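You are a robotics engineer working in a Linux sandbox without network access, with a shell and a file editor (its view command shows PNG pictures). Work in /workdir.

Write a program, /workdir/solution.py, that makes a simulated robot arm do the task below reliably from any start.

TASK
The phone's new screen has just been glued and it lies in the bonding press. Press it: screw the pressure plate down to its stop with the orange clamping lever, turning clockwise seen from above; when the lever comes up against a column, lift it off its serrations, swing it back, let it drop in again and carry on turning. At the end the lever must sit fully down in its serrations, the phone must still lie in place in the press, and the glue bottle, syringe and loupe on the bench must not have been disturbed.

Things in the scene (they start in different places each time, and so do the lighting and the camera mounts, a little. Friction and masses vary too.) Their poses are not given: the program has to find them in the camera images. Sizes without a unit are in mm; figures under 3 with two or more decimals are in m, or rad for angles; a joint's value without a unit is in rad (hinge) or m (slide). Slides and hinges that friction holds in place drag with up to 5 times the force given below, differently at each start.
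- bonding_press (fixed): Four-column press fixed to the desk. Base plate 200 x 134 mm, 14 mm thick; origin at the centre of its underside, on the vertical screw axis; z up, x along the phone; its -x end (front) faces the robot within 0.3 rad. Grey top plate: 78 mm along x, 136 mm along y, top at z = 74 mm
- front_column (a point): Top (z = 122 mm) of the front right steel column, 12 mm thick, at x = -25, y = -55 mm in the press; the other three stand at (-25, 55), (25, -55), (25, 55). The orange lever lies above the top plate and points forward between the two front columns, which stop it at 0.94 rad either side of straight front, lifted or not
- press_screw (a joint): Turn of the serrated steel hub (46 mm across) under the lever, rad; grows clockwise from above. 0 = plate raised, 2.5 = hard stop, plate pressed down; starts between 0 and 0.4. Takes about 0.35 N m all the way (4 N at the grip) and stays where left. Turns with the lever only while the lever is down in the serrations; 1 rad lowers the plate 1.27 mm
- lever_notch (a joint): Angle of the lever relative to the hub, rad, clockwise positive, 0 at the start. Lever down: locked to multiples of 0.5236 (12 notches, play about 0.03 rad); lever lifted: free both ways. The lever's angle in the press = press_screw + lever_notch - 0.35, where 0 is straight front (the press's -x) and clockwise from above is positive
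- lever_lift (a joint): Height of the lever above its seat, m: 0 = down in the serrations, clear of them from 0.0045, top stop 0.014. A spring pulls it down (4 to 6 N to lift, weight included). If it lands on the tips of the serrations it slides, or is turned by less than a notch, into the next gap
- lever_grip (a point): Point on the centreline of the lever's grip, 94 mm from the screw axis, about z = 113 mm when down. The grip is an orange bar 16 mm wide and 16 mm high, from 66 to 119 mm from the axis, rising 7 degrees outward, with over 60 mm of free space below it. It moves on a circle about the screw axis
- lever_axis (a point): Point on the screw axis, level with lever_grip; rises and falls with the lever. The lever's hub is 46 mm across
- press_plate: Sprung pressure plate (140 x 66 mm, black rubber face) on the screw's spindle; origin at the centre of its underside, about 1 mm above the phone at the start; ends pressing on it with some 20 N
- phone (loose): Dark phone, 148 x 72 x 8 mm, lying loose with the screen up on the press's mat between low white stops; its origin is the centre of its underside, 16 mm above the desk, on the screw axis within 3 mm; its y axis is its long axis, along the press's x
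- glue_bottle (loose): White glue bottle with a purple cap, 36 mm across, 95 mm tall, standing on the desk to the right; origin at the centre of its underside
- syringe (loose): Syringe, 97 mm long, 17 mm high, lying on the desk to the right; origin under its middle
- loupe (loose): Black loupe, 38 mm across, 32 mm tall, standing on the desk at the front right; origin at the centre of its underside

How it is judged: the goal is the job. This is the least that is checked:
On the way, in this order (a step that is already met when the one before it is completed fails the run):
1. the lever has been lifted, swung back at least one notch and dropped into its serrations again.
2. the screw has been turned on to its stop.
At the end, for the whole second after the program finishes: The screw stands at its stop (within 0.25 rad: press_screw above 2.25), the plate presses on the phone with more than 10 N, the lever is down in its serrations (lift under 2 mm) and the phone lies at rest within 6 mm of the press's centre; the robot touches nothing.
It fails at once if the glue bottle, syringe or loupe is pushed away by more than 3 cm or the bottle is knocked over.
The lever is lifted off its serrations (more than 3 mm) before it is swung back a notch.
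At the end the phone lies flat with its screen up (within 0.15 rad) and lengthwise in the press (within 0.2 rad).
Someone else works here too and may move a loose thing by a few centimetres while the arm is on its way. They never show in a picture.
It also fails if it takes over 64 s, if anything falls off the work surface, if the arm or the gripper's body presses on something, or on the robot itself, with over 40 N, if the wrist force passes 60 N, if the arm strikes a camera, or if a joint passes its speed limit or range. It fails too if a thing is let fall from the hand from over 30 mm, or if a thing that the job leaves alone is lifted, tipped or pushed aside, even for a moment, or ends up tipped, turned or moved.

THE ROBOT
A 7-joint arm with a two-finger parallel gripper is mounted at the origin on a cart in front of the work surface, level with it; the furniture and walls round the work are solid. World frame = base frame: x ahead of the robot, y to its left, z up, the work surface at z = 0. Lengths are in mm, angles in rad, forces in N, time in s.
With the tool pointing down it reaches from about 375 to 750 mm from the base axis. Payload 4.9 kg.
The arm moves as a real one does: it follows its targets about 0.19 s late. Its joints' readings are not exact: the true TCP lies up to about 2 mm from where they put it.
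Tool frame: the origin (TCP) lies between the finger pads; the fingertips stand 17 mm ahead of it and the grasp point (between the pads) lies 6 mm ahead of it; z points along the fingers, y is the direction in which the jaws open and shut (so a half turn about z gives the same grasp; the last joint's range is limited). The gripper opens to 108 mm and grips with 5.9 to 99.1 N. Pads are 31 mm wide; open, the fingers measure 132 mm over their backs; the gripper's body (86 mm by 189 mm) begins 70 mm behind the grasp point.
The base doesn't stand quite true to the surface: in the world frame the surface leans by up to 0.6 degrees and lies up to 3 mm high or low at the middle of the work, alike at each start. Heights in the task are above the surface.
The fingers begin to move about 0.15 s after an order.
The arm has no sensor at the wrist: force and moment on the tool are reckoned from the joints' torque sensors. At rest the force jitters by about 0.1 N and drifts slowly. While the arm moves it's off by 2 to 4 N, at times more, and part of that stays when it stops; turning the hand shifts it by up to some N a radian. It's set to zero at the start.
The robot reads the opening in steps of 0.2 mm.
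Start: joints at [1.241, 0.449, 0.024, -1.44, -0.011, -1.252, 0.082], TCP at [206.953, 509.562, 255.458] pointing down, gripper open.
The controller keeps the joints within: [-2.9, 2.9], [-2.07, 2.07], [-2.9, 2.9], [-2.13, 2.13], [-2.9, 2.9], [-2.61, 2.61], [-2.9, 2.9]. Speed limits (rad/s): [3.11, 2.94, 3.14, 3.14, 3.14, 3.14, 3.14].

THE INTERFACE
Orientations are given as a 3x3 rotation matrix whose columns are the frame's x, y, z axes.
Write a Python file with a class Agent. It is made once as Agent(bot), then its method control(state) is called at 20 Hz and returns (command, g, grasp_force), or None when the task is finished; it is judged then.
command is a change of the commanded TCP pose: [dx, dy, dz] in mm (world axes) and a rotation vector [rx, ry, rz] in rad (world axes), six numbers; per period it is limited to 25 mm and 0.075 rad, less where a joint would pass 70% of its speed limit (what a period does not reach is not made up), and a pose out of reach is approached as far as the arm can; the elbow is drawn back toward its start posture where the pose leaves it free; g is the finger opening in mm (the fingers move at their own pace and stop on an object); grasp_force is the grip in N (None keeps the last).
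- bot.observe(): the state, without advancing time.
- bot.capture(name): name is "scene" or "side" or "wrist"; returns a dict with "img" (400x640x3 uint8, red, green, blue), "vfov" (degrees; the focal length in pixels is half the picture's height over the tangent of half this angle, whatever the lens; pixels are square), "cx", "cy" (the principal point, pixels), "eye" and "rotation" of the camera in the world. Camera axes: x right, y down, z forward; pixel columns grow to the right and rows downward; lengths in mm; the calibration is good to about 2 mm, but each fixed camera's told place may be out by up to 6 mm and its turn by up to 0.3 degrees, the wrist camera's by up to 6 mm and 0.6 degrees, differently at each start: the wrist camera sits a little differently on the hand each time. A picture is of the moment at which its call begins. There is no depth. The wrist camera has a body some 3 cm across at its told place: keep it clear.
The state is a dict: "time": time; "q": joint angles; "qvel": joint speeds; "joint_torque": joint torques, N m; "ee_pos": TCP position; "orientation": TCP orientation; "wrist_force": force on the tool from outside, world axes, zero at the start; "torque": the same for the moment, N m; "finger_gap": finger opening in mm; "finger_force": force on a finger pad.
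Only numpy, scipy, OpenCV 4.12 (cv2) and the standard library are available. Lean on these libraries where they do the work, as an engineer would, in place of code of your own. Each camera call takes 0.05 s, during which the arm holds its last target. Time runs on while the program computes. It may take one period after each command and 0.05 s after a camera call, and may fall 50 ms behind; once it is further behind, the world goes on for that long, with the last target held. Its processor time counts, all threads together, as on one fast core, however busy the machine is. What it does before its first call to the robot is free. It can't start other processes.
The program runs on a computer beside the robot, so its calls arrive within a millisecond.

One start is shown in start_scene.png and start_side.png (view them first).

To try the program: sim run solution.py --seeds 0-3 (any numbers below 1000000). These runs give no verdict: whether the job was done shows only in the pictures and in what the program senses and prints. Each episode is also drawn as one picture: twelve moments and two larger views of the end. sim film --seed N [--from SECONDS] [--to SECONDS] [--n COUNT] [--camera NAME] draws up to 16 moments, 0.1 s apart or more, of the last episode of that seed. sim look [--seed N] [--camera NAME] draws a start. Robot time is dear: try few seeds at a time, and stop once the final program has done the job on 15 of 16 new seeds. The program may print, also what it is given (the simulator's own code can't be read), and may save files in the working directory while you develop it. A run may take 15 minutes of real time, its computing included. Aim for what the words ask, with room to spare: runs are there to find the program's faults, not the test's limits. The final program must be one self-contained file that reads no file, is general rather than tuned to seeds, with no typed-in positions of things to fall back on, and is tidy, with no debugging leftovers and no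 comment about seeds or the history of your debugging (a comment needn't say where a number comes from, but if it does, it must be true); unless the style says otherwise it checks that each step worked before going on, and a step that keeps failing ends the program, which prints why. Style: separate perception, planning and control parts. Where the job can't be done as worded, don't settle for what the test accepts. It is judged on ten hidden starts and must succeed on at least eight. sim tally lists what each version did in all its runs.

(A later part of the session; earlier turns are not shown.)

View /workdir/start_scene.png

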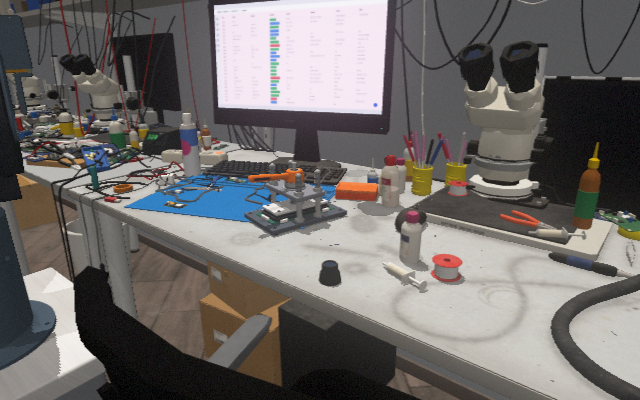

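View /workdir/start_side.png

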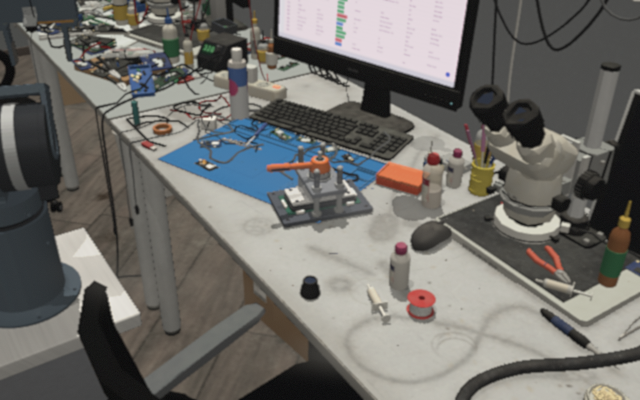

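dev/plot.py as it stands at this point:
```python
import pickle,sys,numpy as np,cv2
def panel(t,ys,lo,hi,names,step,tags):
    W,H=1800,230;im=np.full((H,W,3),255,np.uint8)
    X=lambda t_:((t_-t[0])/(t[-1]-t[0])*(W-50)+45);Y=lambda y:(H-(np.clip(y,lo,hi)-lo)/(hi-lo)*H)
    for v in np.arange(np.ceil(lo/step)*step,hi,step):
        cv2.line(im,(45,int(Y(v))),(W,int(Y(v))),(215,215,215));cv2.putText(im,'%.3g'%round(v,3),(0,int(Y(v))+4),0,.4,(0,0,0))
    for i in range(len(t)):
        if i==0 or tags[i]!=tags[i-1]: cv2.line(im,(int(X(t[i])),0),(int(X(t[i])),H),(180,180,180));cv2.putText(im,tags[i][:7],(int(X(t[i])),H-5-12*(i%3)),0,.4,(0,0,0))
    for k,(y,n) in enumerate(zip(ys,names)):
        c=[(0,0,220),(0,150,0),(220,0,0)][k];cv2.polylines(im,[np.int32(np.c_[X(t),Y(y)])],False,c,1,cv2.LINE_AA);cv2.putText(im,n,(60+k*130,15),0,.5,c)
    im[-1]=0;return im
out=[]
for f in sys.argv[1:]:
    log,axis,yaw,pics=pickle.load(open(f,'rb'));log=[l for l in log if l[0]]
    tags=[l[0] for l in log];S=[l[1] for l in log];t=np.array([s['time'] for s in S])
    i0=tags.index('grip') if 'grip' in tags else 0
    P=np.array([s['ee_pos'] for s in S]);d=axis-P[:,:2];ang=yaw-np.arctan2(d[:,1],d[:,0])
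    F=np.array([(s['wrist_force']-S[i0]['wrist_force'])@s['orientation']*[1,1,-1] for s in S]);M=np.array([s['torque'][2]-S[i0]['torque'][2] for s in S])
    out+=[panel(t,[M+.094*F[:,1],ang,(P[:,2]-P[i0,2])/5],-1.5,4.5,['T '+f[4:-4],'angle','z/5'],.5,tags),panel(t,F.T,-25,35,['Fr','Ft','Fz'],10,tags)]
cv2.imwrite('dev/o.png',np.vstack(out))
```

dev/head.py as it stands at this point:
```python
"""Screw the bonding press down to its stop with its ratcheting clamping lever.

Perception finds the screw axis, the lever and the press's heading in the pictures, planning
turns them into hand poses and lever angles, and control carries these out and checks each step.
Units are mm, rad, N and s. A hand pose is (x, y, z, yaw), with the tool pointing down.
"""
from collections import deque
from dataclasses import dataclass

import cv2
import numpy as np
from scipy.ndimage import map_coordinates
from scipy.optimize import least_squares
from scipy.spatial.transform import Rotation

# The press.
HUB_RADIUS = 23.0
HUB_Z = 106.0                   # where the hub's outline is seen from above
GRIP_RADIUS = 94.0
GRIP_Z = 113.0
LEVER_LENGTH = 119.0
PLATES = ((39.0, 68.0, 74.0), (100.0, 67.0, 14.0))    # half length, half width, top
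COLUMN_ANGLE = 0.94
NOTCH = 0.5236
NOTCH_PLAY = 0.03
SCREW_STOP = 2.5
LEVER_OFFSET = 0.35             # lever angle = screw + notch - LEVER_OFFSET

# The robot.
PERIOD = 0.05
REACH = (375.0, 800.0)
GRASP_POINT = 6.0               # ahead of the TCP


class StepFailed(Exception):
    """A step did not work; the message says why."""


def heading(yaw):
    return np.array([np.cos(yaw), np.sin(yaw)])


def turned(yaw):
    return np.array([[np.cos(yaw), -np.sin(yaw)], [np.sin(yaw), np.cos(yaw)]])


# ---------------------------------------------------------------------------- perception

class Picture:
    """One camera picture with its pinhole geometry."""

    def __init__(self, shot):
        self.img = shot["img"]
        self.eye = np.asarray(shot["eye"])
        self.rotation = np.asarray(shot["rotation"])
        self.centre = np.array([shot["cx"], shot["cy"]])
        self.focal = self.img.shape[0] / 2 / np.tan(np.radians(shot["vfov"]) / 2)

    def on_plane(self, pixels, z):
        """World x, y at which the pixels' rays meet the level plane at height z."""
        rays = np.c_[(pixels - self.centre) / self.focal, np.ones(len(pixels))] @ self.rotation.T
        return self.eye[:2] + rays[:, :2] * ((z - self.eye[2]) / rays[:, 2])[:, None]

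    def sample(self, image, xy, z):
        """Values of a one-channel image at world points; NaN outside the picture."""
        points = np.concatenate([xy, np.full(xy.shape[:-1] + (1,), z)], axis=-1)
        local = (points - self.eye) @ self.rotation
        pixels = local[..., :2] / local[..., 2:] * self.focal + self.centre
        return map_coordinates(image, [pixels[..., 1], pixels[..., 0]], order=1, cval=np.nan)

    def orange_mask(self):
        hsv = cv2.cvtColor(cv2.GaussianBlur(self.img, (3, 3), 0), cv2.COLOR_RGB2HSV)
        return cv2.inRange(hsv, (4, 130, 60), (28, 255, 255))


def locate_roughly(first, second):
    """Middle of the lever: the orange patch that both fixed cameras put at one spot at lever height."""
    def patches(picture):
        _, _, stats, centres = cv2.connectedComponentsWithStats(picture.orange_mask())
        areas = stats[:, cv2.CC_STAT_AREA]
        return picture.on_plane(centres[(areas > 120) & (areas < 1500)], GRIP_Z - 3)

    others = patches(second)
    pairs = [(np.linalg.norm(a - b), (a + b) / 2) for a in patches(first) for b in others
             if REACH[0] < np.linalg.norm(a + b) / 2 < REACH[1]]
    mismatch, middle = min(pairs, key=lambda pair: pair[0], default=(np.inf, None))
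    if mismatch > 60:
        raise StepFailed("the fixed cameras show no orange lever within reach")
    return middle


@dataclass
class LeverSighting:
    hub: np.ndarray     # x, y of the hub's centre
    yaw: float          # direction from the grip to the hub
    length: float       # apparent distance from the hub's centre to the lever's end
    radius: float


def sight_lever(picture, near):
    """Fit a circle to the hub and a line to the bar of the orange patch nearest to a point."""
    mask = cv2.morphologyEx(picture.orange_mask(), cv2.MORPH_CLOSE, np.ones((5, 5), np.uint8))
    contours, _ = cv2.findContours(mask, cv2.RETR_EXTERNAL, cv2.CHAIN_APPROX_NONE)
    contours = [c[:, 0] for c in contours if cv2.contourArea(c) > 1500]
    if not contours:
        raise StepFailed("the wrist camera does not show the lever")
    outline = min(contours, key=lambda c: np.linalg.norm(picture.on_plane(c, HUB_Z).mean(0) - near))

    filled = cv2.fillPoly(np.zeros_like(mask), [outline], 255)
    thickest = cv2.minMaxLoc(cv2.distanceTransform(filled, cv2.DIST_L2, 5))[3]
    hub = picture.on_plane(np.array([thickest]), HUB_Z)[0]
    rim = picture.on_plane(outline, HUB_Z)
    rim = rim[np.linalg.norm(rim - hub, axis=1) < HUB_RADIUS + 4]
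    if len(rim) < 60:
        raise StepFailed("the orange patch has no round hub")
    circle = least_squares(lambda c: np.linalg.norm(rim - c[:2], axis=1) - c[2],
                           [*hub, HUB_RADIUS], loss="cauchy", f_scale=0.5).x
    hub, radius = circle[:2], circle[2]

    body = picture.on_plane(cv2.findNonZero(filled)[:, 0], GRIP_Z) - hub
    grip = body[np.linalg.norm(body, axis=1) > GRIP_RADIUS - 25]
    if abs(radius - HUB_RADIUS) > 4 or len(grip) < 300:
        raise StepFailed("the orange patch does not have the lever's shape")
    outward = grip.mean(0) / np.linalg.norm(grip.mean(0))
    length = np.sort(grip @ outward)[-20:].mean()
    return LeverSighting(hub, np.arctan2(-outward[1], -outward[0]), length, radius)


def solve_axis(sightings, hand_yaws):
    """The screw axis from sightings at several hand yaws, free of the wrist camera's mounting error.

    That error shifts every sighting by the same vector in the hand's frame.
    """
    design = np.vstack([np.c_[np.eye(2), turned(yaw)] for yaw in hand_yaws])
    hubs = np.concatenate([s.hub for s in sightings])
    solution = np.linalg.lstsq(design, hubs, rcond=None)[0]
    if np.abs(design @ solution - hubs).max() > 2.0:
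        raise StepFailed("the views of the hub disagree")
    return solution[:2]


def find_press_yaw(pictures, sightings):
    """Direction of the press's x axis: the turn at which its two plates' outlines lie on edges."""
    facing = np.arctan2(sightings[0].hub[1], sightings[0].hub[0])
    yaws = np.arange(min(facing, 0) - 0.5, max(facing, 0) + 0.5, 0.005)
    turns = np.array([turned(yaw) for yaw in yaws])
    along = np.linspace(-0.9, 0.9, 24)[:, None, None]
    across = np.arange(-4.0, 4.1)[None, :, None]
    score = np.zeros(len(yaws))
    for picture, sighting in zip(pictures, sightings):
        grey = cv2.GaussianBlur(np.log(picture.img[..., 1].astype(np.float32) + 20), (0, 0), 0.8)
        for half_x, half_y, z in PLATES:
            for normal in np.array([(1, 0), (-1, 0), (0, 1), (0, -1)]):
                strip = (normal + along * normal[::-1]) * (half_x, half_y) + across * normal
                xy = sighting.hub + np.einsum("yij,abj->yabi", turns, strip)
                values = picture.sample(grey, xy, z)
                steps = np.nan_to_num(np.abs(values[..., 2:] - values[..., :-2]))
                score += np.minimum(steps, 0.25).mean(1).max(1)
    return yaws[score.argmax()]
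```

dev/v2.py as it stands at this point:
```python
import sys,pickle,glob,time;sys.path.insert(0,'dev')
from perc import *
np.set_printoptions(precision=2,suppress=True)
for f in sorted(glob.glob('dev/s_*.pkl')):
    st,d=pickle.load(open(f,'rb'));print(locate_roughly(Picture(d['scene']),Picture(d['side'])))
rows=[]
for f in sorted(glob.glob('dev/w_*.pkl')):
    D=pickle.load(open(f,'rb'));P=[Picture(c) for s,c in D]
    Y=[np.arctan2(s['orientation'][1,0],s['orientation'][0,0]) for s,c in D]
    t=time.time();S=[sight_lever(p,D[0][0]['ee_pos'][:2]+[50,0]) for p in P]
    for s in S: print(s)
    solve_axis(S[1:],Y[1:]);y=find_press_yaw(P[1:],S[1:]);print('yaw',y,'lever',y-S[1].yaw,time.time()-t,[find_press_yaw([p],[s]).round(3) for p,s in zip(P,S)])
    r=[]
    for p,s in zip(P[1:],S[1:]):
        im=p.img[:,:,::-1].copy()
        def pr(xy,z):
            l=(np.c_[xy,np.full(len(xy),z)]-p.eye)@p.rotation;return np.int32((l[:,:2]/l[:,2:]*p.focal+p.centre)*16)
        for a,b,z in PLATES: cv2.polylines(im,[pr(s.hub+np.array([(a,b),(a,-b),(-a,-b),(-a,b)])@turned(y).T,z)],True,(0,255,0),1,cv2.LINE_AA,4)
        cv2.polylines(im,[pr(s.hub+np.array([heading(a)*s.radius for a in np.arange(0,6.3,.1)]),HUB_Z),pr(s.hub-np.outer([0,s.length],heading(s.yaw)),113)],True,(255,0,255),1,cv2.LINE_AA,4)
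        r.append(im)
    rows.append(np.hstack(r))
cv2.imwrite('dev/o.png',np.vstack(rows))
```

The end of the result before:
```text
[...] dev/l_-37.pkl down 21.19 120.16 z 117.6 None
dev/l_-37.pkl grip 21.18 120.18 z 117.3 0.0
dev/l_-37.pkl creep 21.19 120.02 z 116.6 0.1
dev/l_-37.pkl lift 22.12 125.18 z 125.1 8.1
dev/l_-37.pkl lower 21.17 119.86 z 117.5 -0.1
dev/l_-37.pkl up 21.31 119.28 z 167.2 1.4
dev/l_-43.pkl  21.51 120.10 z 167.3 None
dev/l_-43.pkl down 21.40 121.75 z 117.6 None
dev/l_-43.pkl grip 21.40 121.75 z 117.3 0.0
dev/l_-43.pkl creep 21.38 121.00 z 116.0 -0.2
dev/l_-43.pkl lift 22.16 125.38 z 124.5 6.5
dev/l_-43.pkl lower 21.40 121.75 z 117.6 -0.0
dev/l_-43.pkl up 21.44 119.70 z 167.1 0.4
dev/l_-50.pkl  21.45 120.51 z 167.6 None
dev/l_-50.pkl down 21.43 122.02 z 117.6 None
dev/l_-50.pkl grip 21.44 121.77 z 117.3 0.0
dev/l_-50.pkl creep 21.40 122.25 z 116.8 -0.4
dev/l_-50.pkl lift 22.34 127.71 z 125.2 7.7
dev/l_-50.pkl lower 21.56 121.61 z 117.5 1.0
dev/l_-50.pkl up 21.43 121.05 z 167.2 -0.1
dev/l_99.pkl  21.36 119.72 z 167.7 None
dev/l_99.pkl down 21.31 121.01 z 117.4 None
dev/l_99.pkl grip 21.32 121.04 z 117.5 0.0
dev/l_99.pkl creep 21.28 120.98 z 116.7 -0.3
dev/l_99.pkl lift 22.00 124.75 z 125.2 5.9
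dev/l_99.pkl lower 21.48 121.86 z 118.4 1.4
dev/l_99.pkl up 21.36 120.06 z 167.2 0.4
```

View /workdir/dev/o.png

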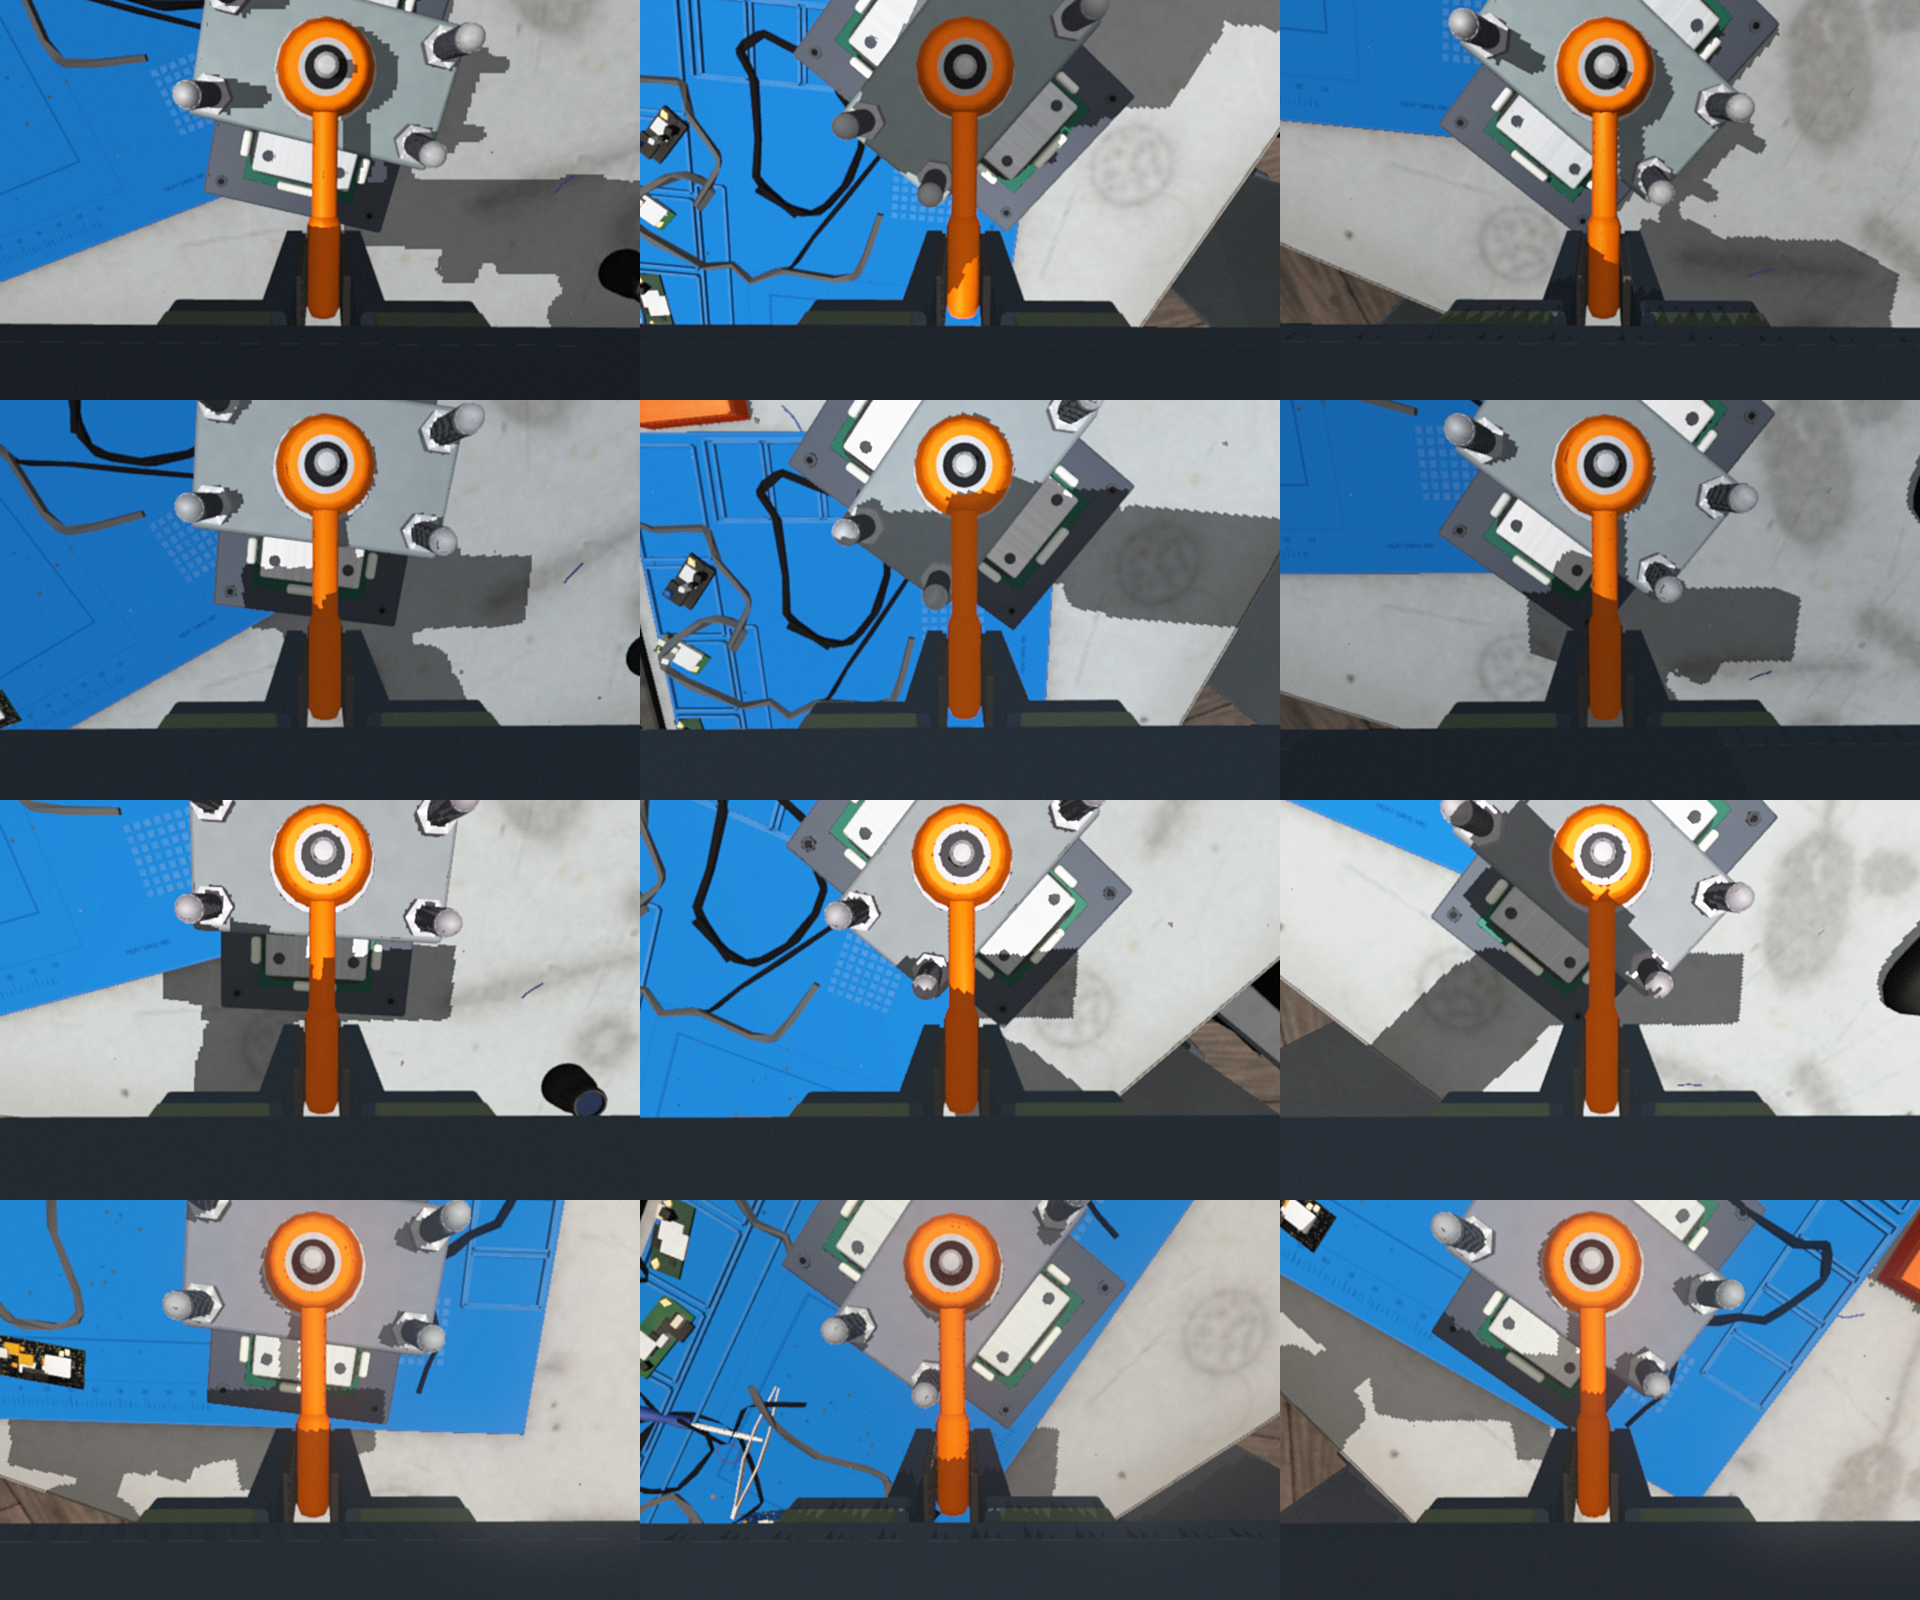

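```bash
cd /workdir; cat > solution.py <<'E'
"""Screw the bonding press down to its stop with its clamping lever.

Perception finds the screw axis, the lever and the press's heading in the pictures, planning
turns them into hand poses and lever angles, and control carries these out and checks each step.

Units are mm, rad, N, N m and s. A hand pose is (x, y, z, yaw) with the tool pointing down.
A lever angle is 0 straight front of the press and grows clockwise seen from above.
"""
from dataclasses import dataclass

import cv2
import numpy as np
from scipy.ndimage import map_coordinates
from scipy.optimize import least_squares

# The press.
HUB_RADIUS = 23.0
HUB_Z = 106.0               # height taken for the hub's outline
GRIP_RADIUS = 94.0
GRIP_Z = 113.0
GRIP_WIDTH = 16.0
PLATES = ((39.0, 68.0, 74.0), (100.0, 67.0, 14.0))    # half length, half width, top
COLUMN_ANGLE = 0.94
NOTCH = 0.5236
SCREW_START = (0.0, 0.4)
SCREW_STOP = 2.5
LEVER_OFFSET = 0.35         # lever angle = screw + notch - LEVER_OFFSET
WIND_UP = 0.09              # play and give: a driving lever leads its notch by about this

# The robot.
PERIOD = 0.05
REACH = (375.0, 750.0)


class StepFailed(Exception):
    """A step did not work; the message says why."""


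class Overload(Exception):
    """The hand met a force that no step calls for."""


def heading(yaw):
    return np.array([np.cos(yaw), np.sin(yaw)])


def yaw_of(vector):
    return np.arctan2(vector[1], vector[0])


def yaw_matrix(yaw):
    return np.array([[np.cos(yaw), -np.sin(yaw)], [np.sin(yaw), np.cos(yaw)]])


# ------------------------------------------------------------------------------ perception

class Picture:
    """One camera picture with its pinhole geometry."""

    def __init__(self, shot):
        self.img = shot["img"]
        self.eye = np.asarray(shot["eye"])
        self.rotation = np.asarray(shot["rotation"])
        self.centre = np.array([shot["cx"], shot["cy"]])
        self.focal = self.img.shape[0] / 2 / np.tan(np.radians(shot["vfov"]) / 2)

    def on_plane(self, pixels, z):
        """World x, y at which the pixels' rays meet the level plane at height z."""
        rays = np.c_[(pixels - self.centre) / self.focal, np.ones(len(pixels))] @ self.rotation.T
        return self.eye[:2] + rays[:, :2] * ((z - self.eye[2]) / rays[:, 2])[:, None]

    def sample(self, image, xy, z):
        """Values of a one-channel float image at world points; NaN outside the picture."""
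        points = np.concatenate([xy, np.full(xy.shape[:-1] + (1,), z)], axis=-1)
        local = (points - self.eye) @ self.rotation
        pixels = local[..., :2] / np.maximum(local[..., 2:], 1.0) * self.focal + self.centre
        return map_coordinates(image, [pixels[..., 1], pixels[..., 0]], order=1, cval=np.nan)

    def orange_mask(self):
        hsv = cv2.cvtColor(cv2.GaussianBlur(self.img, (3, 3), 0), cv2.COLOR_RGB2HSV)
        return cv2.inRange(hsv, (4, 130, 60), (28, 255, 255))


@dataclass
class LeverSighting:
    hub: np.ndarray         # x, y of the hub's centre
    yaw: float              # direction from the grip to the hub
    length: float           # from the hub's centre to the lever's end, as if it were down
    distance: float         # height of the camera above a lever that is down

    def lift_since(self, down):
        """Height above the seat: a raised lever looks longer than in the sighting `down`."""
        return self.distance * (1 - down.length / self.length)


def locate_hub_roughly(pictures):
    """The spot within reach, at lever height, that all the fixed cameras see most orange."""
    cell = 5.0
    xs, ys = np.arange(0, REACH[1], cell), np.arange(-REACH[1], REACH[1], cell)
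    grid = np.stack(np.meshgrid(xs, ys), axis=-1)
    radius = np.linalg.norm(grid, axis=-1)
    score = ((radius > REACH[0]) & (radius < REACH[1])).astype(float)
    for picture in pictures:
        orange = picture.sample(picture.orange_mask() / 255.0, grid, HUB_Z)
        score *= cv2.GaussianBlur(np.nan_to_num(orange), (0, 0), HUB_RADIUS / 1.5 / cell)
    if score.max() < 0.05:
        raise StepFailed("the fixed cameras show no orange lever within reach")
    return grid.reshape(-1, 2)[score.argmax()]


def sight_lever(picture, near):
    """Fit a circle to the hub and a line to the bar of the orange patch nearest to a point."""
    mask = cv2.morphologyEx(picture.orange_mask(), cv2.MORPH_CLOSE, np.ones((5, 5), np.uint8))
    contours, _ = cv2.findContours(mask, cv2.RETR_EXTERNAL, cv2.CHAIN_APPROX_NONE)
    contours = [c[:, 0] for c in contours if cv2.contourArea(c) > 1500]
    if not contours:
        raise StepFailed("the wrist camera does not show the lever")
    outline = min(contours,
                  key=lambda c: np.linalg.norm(picture.on_plane(c, HUB_Z) - near, axis=1).min())
    filled = cv2.fillPoly(np.zeros_like(mask), [outline], 255)

    thickest = cv2.minMaxLoc(cv2.distanceTransform(filled, cv2.DIST_L2, 5))[3]
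    hub = picture.on_plane(np.array([thickest]), HUB_Z)[0]
    rim = picture.on_plane(outline[outline[:, 1] > 0], HUB_Z)    # not the picture's top edge
    rim = rim[np.linalg.norm(rim - hub, axis=1) < HUB_RADIUS + 5]
    if len(rim) < 60:
        raise StepFailed("the orange patch has no round hub")
    circle = least_squares(lambda c: np.linalg.norm(rim - c[:2], axis=1) - c[2],
                           [*hub, HUB_RADIUS], loss="cauchy", f_scale=0.5).x
    hub, radius = circle[:2], circle[2]

    body = picture.on_plane(cv2.findNonZero(filled)[:, 0], GRIP_Z) - hub
    grip = body[np.linalg.norm(body, axis=1) > 3 * HUB_RADIUS]
    if abs(radius - HUB_RADIUS) > 4 or len(grip) < 300:
        raise StepFailed("the orange patch does not have the lever's shape")
    yaw = yaw_of(-grip.mean(axis=0))
    length = np.sort(grip @ -heading(yaw))[-20:].mean()
    return LeverSighting(hub, yaw, length, picture.eye[2] - GRIP_Z)


def solve_axis(sightings, hand_yaws):
    """The screw axis from sightings at several hand yaws.

    The wrist camera's mounting error shifts every sighting by the same vector in the hand's
    frame, so it is solved for along with the axis.
    """
    design = np.vstack([np.c_[np.eye(2), yaw_matrix(yaw)] for yaw in hand_yaws])
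    hubs = np.concatenate([sighting.hub for sighting in sightings])
    solution = np.linalg.lstsq(design, hubs, rcond=None)[0]
    if np.abs(design @ solution - hubs).max() > 1.5:
        raise StepFailed("the views of the hub disagree")
    return solution[:2]


def find_press_yaw(pictures, sightings):
    """Direction of the press's x axis: the yaw that puts its two plates' outlines on edges."""
    yaws = yaw_of(sightings[0].hub) + np.arange(-0.7, 0.7, 0.005)
    turns = np.array([yaw_matrix(yaw) for yaw in yaws])
    along = np.linspace(-0.9, 0.9, 24)[:, None, None]
    across = np.arange(-4.0, 4.1)[None, :, None]
    score = np.zeros(len(yaws))
    for picture, sighting in zip(pictures, sightings):
        grey = cv2.GaussianBlur(np.log(picture.img[..., 1].astype(np.float32) + 20), (0, 0), 0.8)
        for half_x, half_y, z in PLATES:
            for normal in np.array([(1, 0), (-1, 0), (0, 1), (0, -1)]):
                strip = (normal + along * normal[::-1]) * (half_x, half_y) + across * normal
                xy = sighting.hub + np.einsum("yij,abj->yabi", turns, strip)
                values = picture.sample(grey, xy, z)
                contrast = np.nan_to_num(np.abs(values[..., 2:] - values[..., :-2]))
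                score += np.minimum(contrast, 0.25).mean(axis=1).max(axis=1)
    if score.max() < 1.3 * np.median(score):
        raise StepFailed("the outline of the press does not stand out")
    return yaws[score.argmax()]


# -------------------------------------------------------------------------------- planning

SURVEY_YAWS = (0.8, 0.0, -0.8)
SURVEY_Z = 195.0
SURVEY_RADIUS = 75.0        # puts the wrist camera about over the hub
GRASP_Z = GRIP_Z + 4.0      # the bar lies well inside the pads
HOVER = 50.0                # above the grasp, clear of the lever and the columns
LIFT = 10.5                 # between clearing the serrations and the lever's top stop


@dataclass
class Press:
    axis: np.ndarray        # x, y of the screw axis
    yaw: float              # direction of the press's x axis

    def hand_pose(self, angle, lift=0.0):
        """The pose that holds the grip at a lever angle, with the camera on the hub's side."""
        yaw = self.yaw - angle
        return np.r_[self.axis - GRIP_RADIUS * heading(yaw), GRASP_Z + lift, yaw]

    def lever_angle(self, inward_yaw):
        """Angle of a lever whose hub lies in the direction `inward_yaw` from its grip."""
        return self.yaw - inward_yaw


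def survey_pose(hub, yaw, z=SURVEY_Z):
    return np.r_[hub - SURVEY_RADIUS * heading(yaw), z, yaw]


def plan_swing():
    """The least swing back that puts the screw's stop before the column, and the lever angle there."""
    unswung_stop = SCREW_STOP - LEVER_OFFSET
    swing = NOTCH * np.ceil((unswung_stop + WIND_UP - COLUMN_ANGLE) / NOTCH)
    return swing, unswung_stop - swing


def eased(duration):
    """Progress from 0 to 1, one value for each period, starting and ending at rest."""
    u = np.linspace(0, 1, int(np.ceil(duration / PERIOD)) + 1)[1:]
    return u * u * (3 - 2 * u)


# --------------------------------------------------------------------------------- control
# Motions and steps are generators that yield one robot command for each period.

TRAVEL_SPEED = 280.0        # means over an eased move
TRAVEL_TURN_RATE = 0.7
APPROACH_SPEED = 50.0
LIFT_SPEED = 10.0
DRIVE_RATE = 0.3
SWING_RATE = 0.5
CREEP_RATE = 0.06
SETTLE_TIME = 0.5
OPEN_GAP = 50.0
GRIP_FORCE = 40.0
FORCE_LIMIT = 42.0
JAM_TORQUE = 3.2            # about the screw axis; more than the stiffest screw takes
BLOCK_TORQUE = 0.8          # rise over the driving torque that marks a column or the stop
CLEAR_LIFT = 5.5            # seen lift that counts as clear of the serrations
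SEATED_LIFT = 2.0           # seen lift that counts as down in them
TRIES = 3


class Arm:
    """Keeps the commanded pose and the force zero, and makes the basic motions."""

    def __init__(self, state):
        self.state = state
        self.pose = self.measured_pose()
        self.gap = state["finger_gap"]
        self.zero_force()

    def measured_pose(self):
        return np.r_[self.state["ee_pos"], yaw_of(self.state["orientation"][:, 0])]

    def zero_force(self):
        self.force_zero = np.array(self.state["wrist_force"])
        self.moment_zero = self.state["torque"][2]

    def force(self):
        return self.state["wrist_force"] - self.force_zero

    def torque_about(self, axis):
        """Torque on the hand about a vertical axis, positive against a clockwise turn."""
        arm = np.r_[self.state["ee_pos"][:2] - axis, 0.0] / 1000
        return np.cross(arm, self.force())[2] + self.state["torque"][2] - self.moment_zero

    def command(self, pose):
        dx, dy, dz, dyaw = pose - self.pose
        self.pose = pose
        return [dx, dy, dz, 0.0, 0.0, dyaw], self.gap, GRIP_FORCE

    def step(self, pose):
        yield self.command(pose)
        force = np.linalg.norm(self.force())
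        if force > FORCE_LIMIT:
            raise Overload(f"the hand met a force of {force:.0f} N")

    def hold(self, duration):
        for _ in range(round(duration / PERIOD)):
            yield from self.step(self.pose)

    def move(self, target, speed):
        start, change = self.pose, target - self.pose
        duration = max(np.linalg.norm(change[:3]) / speed, abs(change[3]) / TRAVEL_TURN_RATE, 0.6)
        for u in eased(duration):
            yield from self.step(start + u * change)
        yield from self.hold(SETTLE_TIME)

    def travel(self, target, speed=TRAVEL_SPEED):
        """Move in free space and make sure of arriving."""
        for _ in range(TRIES):
            yield from self.move(target, speed)
            error = self.measured_pose() - target
            if np.linalg.norm(error[:3]) < 3.0 and abs(error[3]) < 0.02:
                return
            yield from self.hold(SETTLE_TIME)
            self.pose = self.measured_pose()
        raise StepFailed("the arm does not reach its target")

    def set_gap(self, gap):
        self.gap = gap
        yield from self.hold(0.8)

    def retreat(self):
        """Let go and rise clear of the press, whatever the force."""
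        self.gap = max(self.gap, OPEN_GAP)
        start = self.measured_pose() if self.state["finger_force"] > 1 else self.pose
        for _ in range(round(1.0 / PERIOD)):
            yield self.command(start)
        rise = np.array([0.0, 0.0, max(GRASP_Z + HOVER - start[2], 0.0), 0.0])
        for u in np.r_[eased(1.0), np.ones(round(SETTLE_TIME / PERIOD))]:
            yield self.command(start + u * rise)


class PressJob:
    """The steps of the job, each checked before the next begins."""

    def __init__(self, bot, arm):
        self.bot = bot
        self.arm = arm
        self.press = None
        self.angle = None           # commanded lever angle
        self.down_hovering = None   # the seated lever as seen from the hover pose
        self.down_held = None       # the seated lever as seen while it is held

    def run(self):
        swing, stop_angle = plan_swing()
        try:
            yield from self.retried(self.survey)
            yield from self.retried(self.grasp)
            column = yield from self.drive_until_blocked(COLUMN_ANGLE, "the column")
            yield from self.arc(column - WIND_UP, DRIVE_RATE)
            yield from self.lift()
            yield from self.arc(self.angle - swing, SWING_RATE, LIFT)
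            yield from self.seat()
            stop = yield from self.drive_until_blocked(stop_angle + WIND_UP, "the screw's stop")
            yield from self.arc(stop_angle + WIND_UP / 4, DRIVE_RATE)
            lift = yield from self.release()
            print(f"Pressed: met the column at {column:.2f} rad, swung back "
                  f"{swing / NOTCH:.0f} notches, met the stop at {stop:.2f} rad; "
                  f"the lever is down (seen lift {lift:.1f} mm).")
        except (StepFailed, Overload) as failure:
            print(f"Giving up: {failure}.")
            yield from self.arm.retreat()

    def retried(self, step):
        for _ in range(TRIES - 1):
            try:
                return (yield from step())
            except StepFailed as failure:
                print(f"Trying again: {failure}.")
                yield from self.arm.retreat()
        return (yield from step())

    def picture(self, camera="wrist"):
        return Picture(self.bot.capture(camera))

    def sight(self):
        return sight_lever(self.picture(), self.press.axis)

    def survey(self):
        """Find the press with the fixed cameras, then measure it with the wrist camera."""
        hub = locate_hub_roughly([self.picture("scene"), self.picture("side")])
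        yield from self.arm.travel(survey_pose(hub, SURVEY_YAWS[0], SURVEY_Z + 60))
        hub = sight_lever(self.picture(), hub).hub
        pictures, hand_yaws = [], []
        for yaw in SURVEY_YAWS:
            yield from self.arm.travel(survey_pose(hub, yaw))
            pictures.append(self.picture())
            hand_yaws.append(self.arm.measured_pose()[3])
        sightings = [sight_lever(picture, hub) for picture in pictures]
        self.press = Press(solve_axis(sightings, hand_yaws), find_press_yaw(pictures, sightings))
        self.angle = self.press.lever_angle(np.mean([sighting.yaw for sighting in sightings]))
        if not SCREW_START[0] - 0.1 < self.angle + LEVER_OFFSET < SCREW_START[1] + 0.1:
            raise StepFailed(f"the lever cannot start at {self.angle:.2f} rad in the press")

    def grasp(self):
        """Come down over the grip and close on it."""
        self.arm.gap = OPEN_GAP
        yield from self.arm.travel(self.press.hand_pose(self.angle, HOVER))
        self.down_hovering = self.sight()
        self.angle = self.press.lever_angle(self.down_hovering.yaw)
        yield from self.arm.travel(self.press.hand_pose(self.angle), APPROACH_SPEED)
        self.arm.zero_force()
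        yield from self.arm.set_gap(0.0)
        self.check_holding()
        self.down_held = self.sight()

    def check_holding(self):
        gap = self.arm.state["finger_gap"]
        if abs(gap - GRIP_WIDTH) > 4 or self.arm.state["finger_force"] < GRIP_FORCE / 3:
            raise StepFailed(f"the fingers do not hold the lever (gap {gap:.0f} mm)")

    def turn_to(self, angle, lift=0.0):
        """One period of turning; returns the torque that resists it."""
        self.angle = angle
        yield from self.arm.step(self.press.hand_pose(angle, lift))
        return self.arm.torque_about(self.press.axis)

    def sweep(self, target, rate, lift=0.0):
        """Turn the held lever to an angle; returns the torques met on the way."""
        start, change = self.angle, target - self.angle
        torques = []
        for u in eased(max(abs(change) / rate, 0.8)):
            torques.append((yield from self.turn_to(start + u * change, lift)))
            if torques[-1] * np.sign(change) > JAM_TORQUE:
                raise StepFailed(f"the lever jams at {self.angle:.2f} rad")
        self.check_holding()
        return torques

    def arc(self, target, rate, lift=0.0):
        """Turn the held lever to an angle and come to rest there."""
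        yield from self.sweep(target, rate, lift)
        yield from self.arm.hold(SETTLE_TIME)

    def drive_until_blocked(self, expected, obstacle):
        """Turn the screw, creeping over the last stretch; returns the angle where it is blocked."""
        torques = yield from self.sweep(expected - 0.08, DRIVE_RATE)
        driving = np.median(torques[-20:])
        while np.mean(torques[-2:]) < driving + BLOCK_TORQUE:
            if self.angle > expected + 0.18:
                raise StepFailed(f"the lever did not come up against {obstacle}")
            torques.append((yield from self.turn_to(self.angle + CREEP_RATE * PERIOD)))
        self.check_holding()
        blocked = self.press.lever_angle(yaw_of(self.press.axis - self.arm.state["ee_pos"][:2]))
        if blocked < expected - 0.07:
            raise StepFailed(f"the lever is blocked at {blocked:.2f} rad, short of {obstacle}")
        return blocked

    def set_height(self, lift, worked, complaint):
        """Move the held lever up or down until its seen lift will do, easing it round if it binds."""
        middle = self.angle
        for nudge in (0.0, -0.04, 0.04):
            self.angle = middle + nudge
            yield from self.arm.move(self.press.hand_pose(self.angle, lift), LIFT_SPEED)
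            self.check_holding()
            seen = self.sight().lift_since(self.down_held)
            if worked(seen):
                return
            print(f"{complaint.capitalize()} (seen lift {seen:.1f} mm).")
        raise StepFailed(complaint)

    def lift(self):
        yield from self.set_height(LIFT, lambda seen: seen > CLEAR_LIFT,
                                   "the lever does not come off its serrations")

    def seat(self):
        yield from self.set_height(0.0, lambda seen: seen < SEATED_LIFT,
                                   "the lever does not drop into its serrations")

    def release(self):
        """Let go, rise and see that the lever has stayed down; returns its seen lift."""
        yield from self.arm.set_gap(OPEN_GAP)
        yield from self.arm.travel(self.press.hand_pose(self.angle, HOVER), APPROACH_SPEED)
        lift = np.median([self.sight().lift_since(self.down_hovering) for _ in range(3)])
        if lift > SEATED_LIFT:
            raise StepFailed(f"the lever seems to stand {lift:.1f} mm above its seat")
        return lift


class Agent:
    def __init__(self, bot):
        self.arm = Arm(bot.observe())
        self.job = PressJob(bot, self.arm)
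        self.commands = self.job.run()

    def control(self, state):
        self.arm.state = state
        return next(self.commands, None)
E
cat > dev/wrap.py <<'E'


import pickle
_Agent=Agent
class _Bot:
    def __init__(s,b): s.b=b; s.pics=[]
    def observe(s): return s.b.observe()
    def capture(s,n):
        c=s.b.capture(n); s.pics.append((n,c)); return c
_ls=LeverSighting.lift_since
def _l(s,d):
    v=_ls(s,d); print('lift %.1f'%v,end='; '); return v
LeverSighting.lift_since=_l
class Agent(_Agent):
    def __init__(s,bot):
        s.b=_Bot(bot); super().__init__(s.b); s.log=[]
    def control(s,st):
        c=super().control(st); j=s.job; tag=''
        g=s.commands.gi_yieldfrom if c is not None else None
        if j.down_hovering is not None: tag='grip' if (g and g.__name__=='retried' and s.arm.gap==0) else (g.__name__ if g else 'end')
        s.log.append((tag,st,s.arm.pose,s.arm.force_zero))
        if c is None:
            ax,y=(j.press.axis,j.press.yaw) if j.press else (np.zeros(2),0)
            f='/workdir/dev/r_%d_%d.pkl'%tuple(ax); print(f,round(y,2))
            pickle.dump((s.log,ax,y,s.b.pics),open(f,'wb'))
        return c
E
python3 - <<'E'
import sys,pickle,glob,time;sys.path.insert(0,'.')
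from solution import *
for f in sorted(glob.glob('dev/s_*.pkl')):
    st,d=pickle.load(open(f,'rb'));t=time.time();print(locate_hub_roughly([Picture(d['scene']),Picture(d['side'])]),time.time()-t)
print(plan_swing())
E
cat solution.py dev/wrap.py > dev/logged.py; sim run dev/logged.py --seeds 4-7; python3 dev/plot.py dev/r_*.pkl
```

View /workdir/dev/o.png

```text
[590.  75.] 0.03786611557006836
[565. -65.] 0.025354385375976562
[595. -50.] 0.02117776870727539
[585. -30.] 0.02527904510498047
(np.float64(1.5707999999999998), np.float64(0.5792000000000002))
seed 4: ran (36.57 s, 0.17 s of it while the program computed)
  peaks (forces smoothed over 0.04 s; joint_speed as a share of its limit): {'wrist_N': 12.09, 'joint_speed': 0.34}
  printed:
    lift 9.8; lift 0.3; lift -1.6; lift -1.6; lift -1.6; Pressed: met the column at 0.94 rad, swung back 3 notches, met the stop at 0.72 rad; the lever is down (seen lift -1.6 mm).
    /workdir/dev/r_632_6.pkl -0.26
seed 5: ran (37.83 s, 0.18 s of it while the program computed)
  peaks (forces smoothed over 0.04 s; joint_speed as a share of its limit): {'wrist_N': 14.16, 'joint_speed': 0.33}
  printed:
    lift 8.9; lift -0.2; lift -1.1; lift -1.1; lift -1.1; Pressed: met the column at 0.93 rad, swung back 3 notches, met the stop at 0.71 rad; the lever is down (seen lift -1.1 mm).
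    /workdir/dev/r_625_69.pkl -0.15
seed 6: ran (37.04 s, 0.19 s of it while the program computed)
  peaks (forces smoothed over 0.04 s; joint_speed as a share of its limit): {'wrist_N': 12.36, 'joint_speed': 0.34}
  printed:
    lift 8.4; lift -0.8; lift -0.4; lift -0.4; lift -0.4; Pressed: met the column at 0.94 rad, swung back 3 notches, met the stop at 0.71 rad; the lever is down (seen lift -0.4 mm).
    /workdir/dev/r_612_-28.pkl -0.08
seed 7: ran (36.55 s, 0.1 s of it while the program computed)
  peaks (forces smoothed over 0.04 s; joint_speed as a share of its limit): {'wrist_N': 13.17, 'joint_speed': 0.33}
  printed:
    lift 7.4; lift -0.7; lift -0.6; lift -0.6; lift -0.5; Pressed: met the column at 0.95 rad, swung back 3 notches, met the stop at 0.72 rad; the lever is down (seen lift -0.6 mm).
    /workdir/dev/r_616_87.pkl -0.17
seed 4 drawn, picture: /workdir/pics/film_16_4.png
seed 5 drawn, picture: /workdir/pics/film_16_5.png
seed 6 drawn, picture: /workdir/pics/film_16_6.png
seed 7 drawn, picture: /workdir/pics/film_16_7.png
4 run
```

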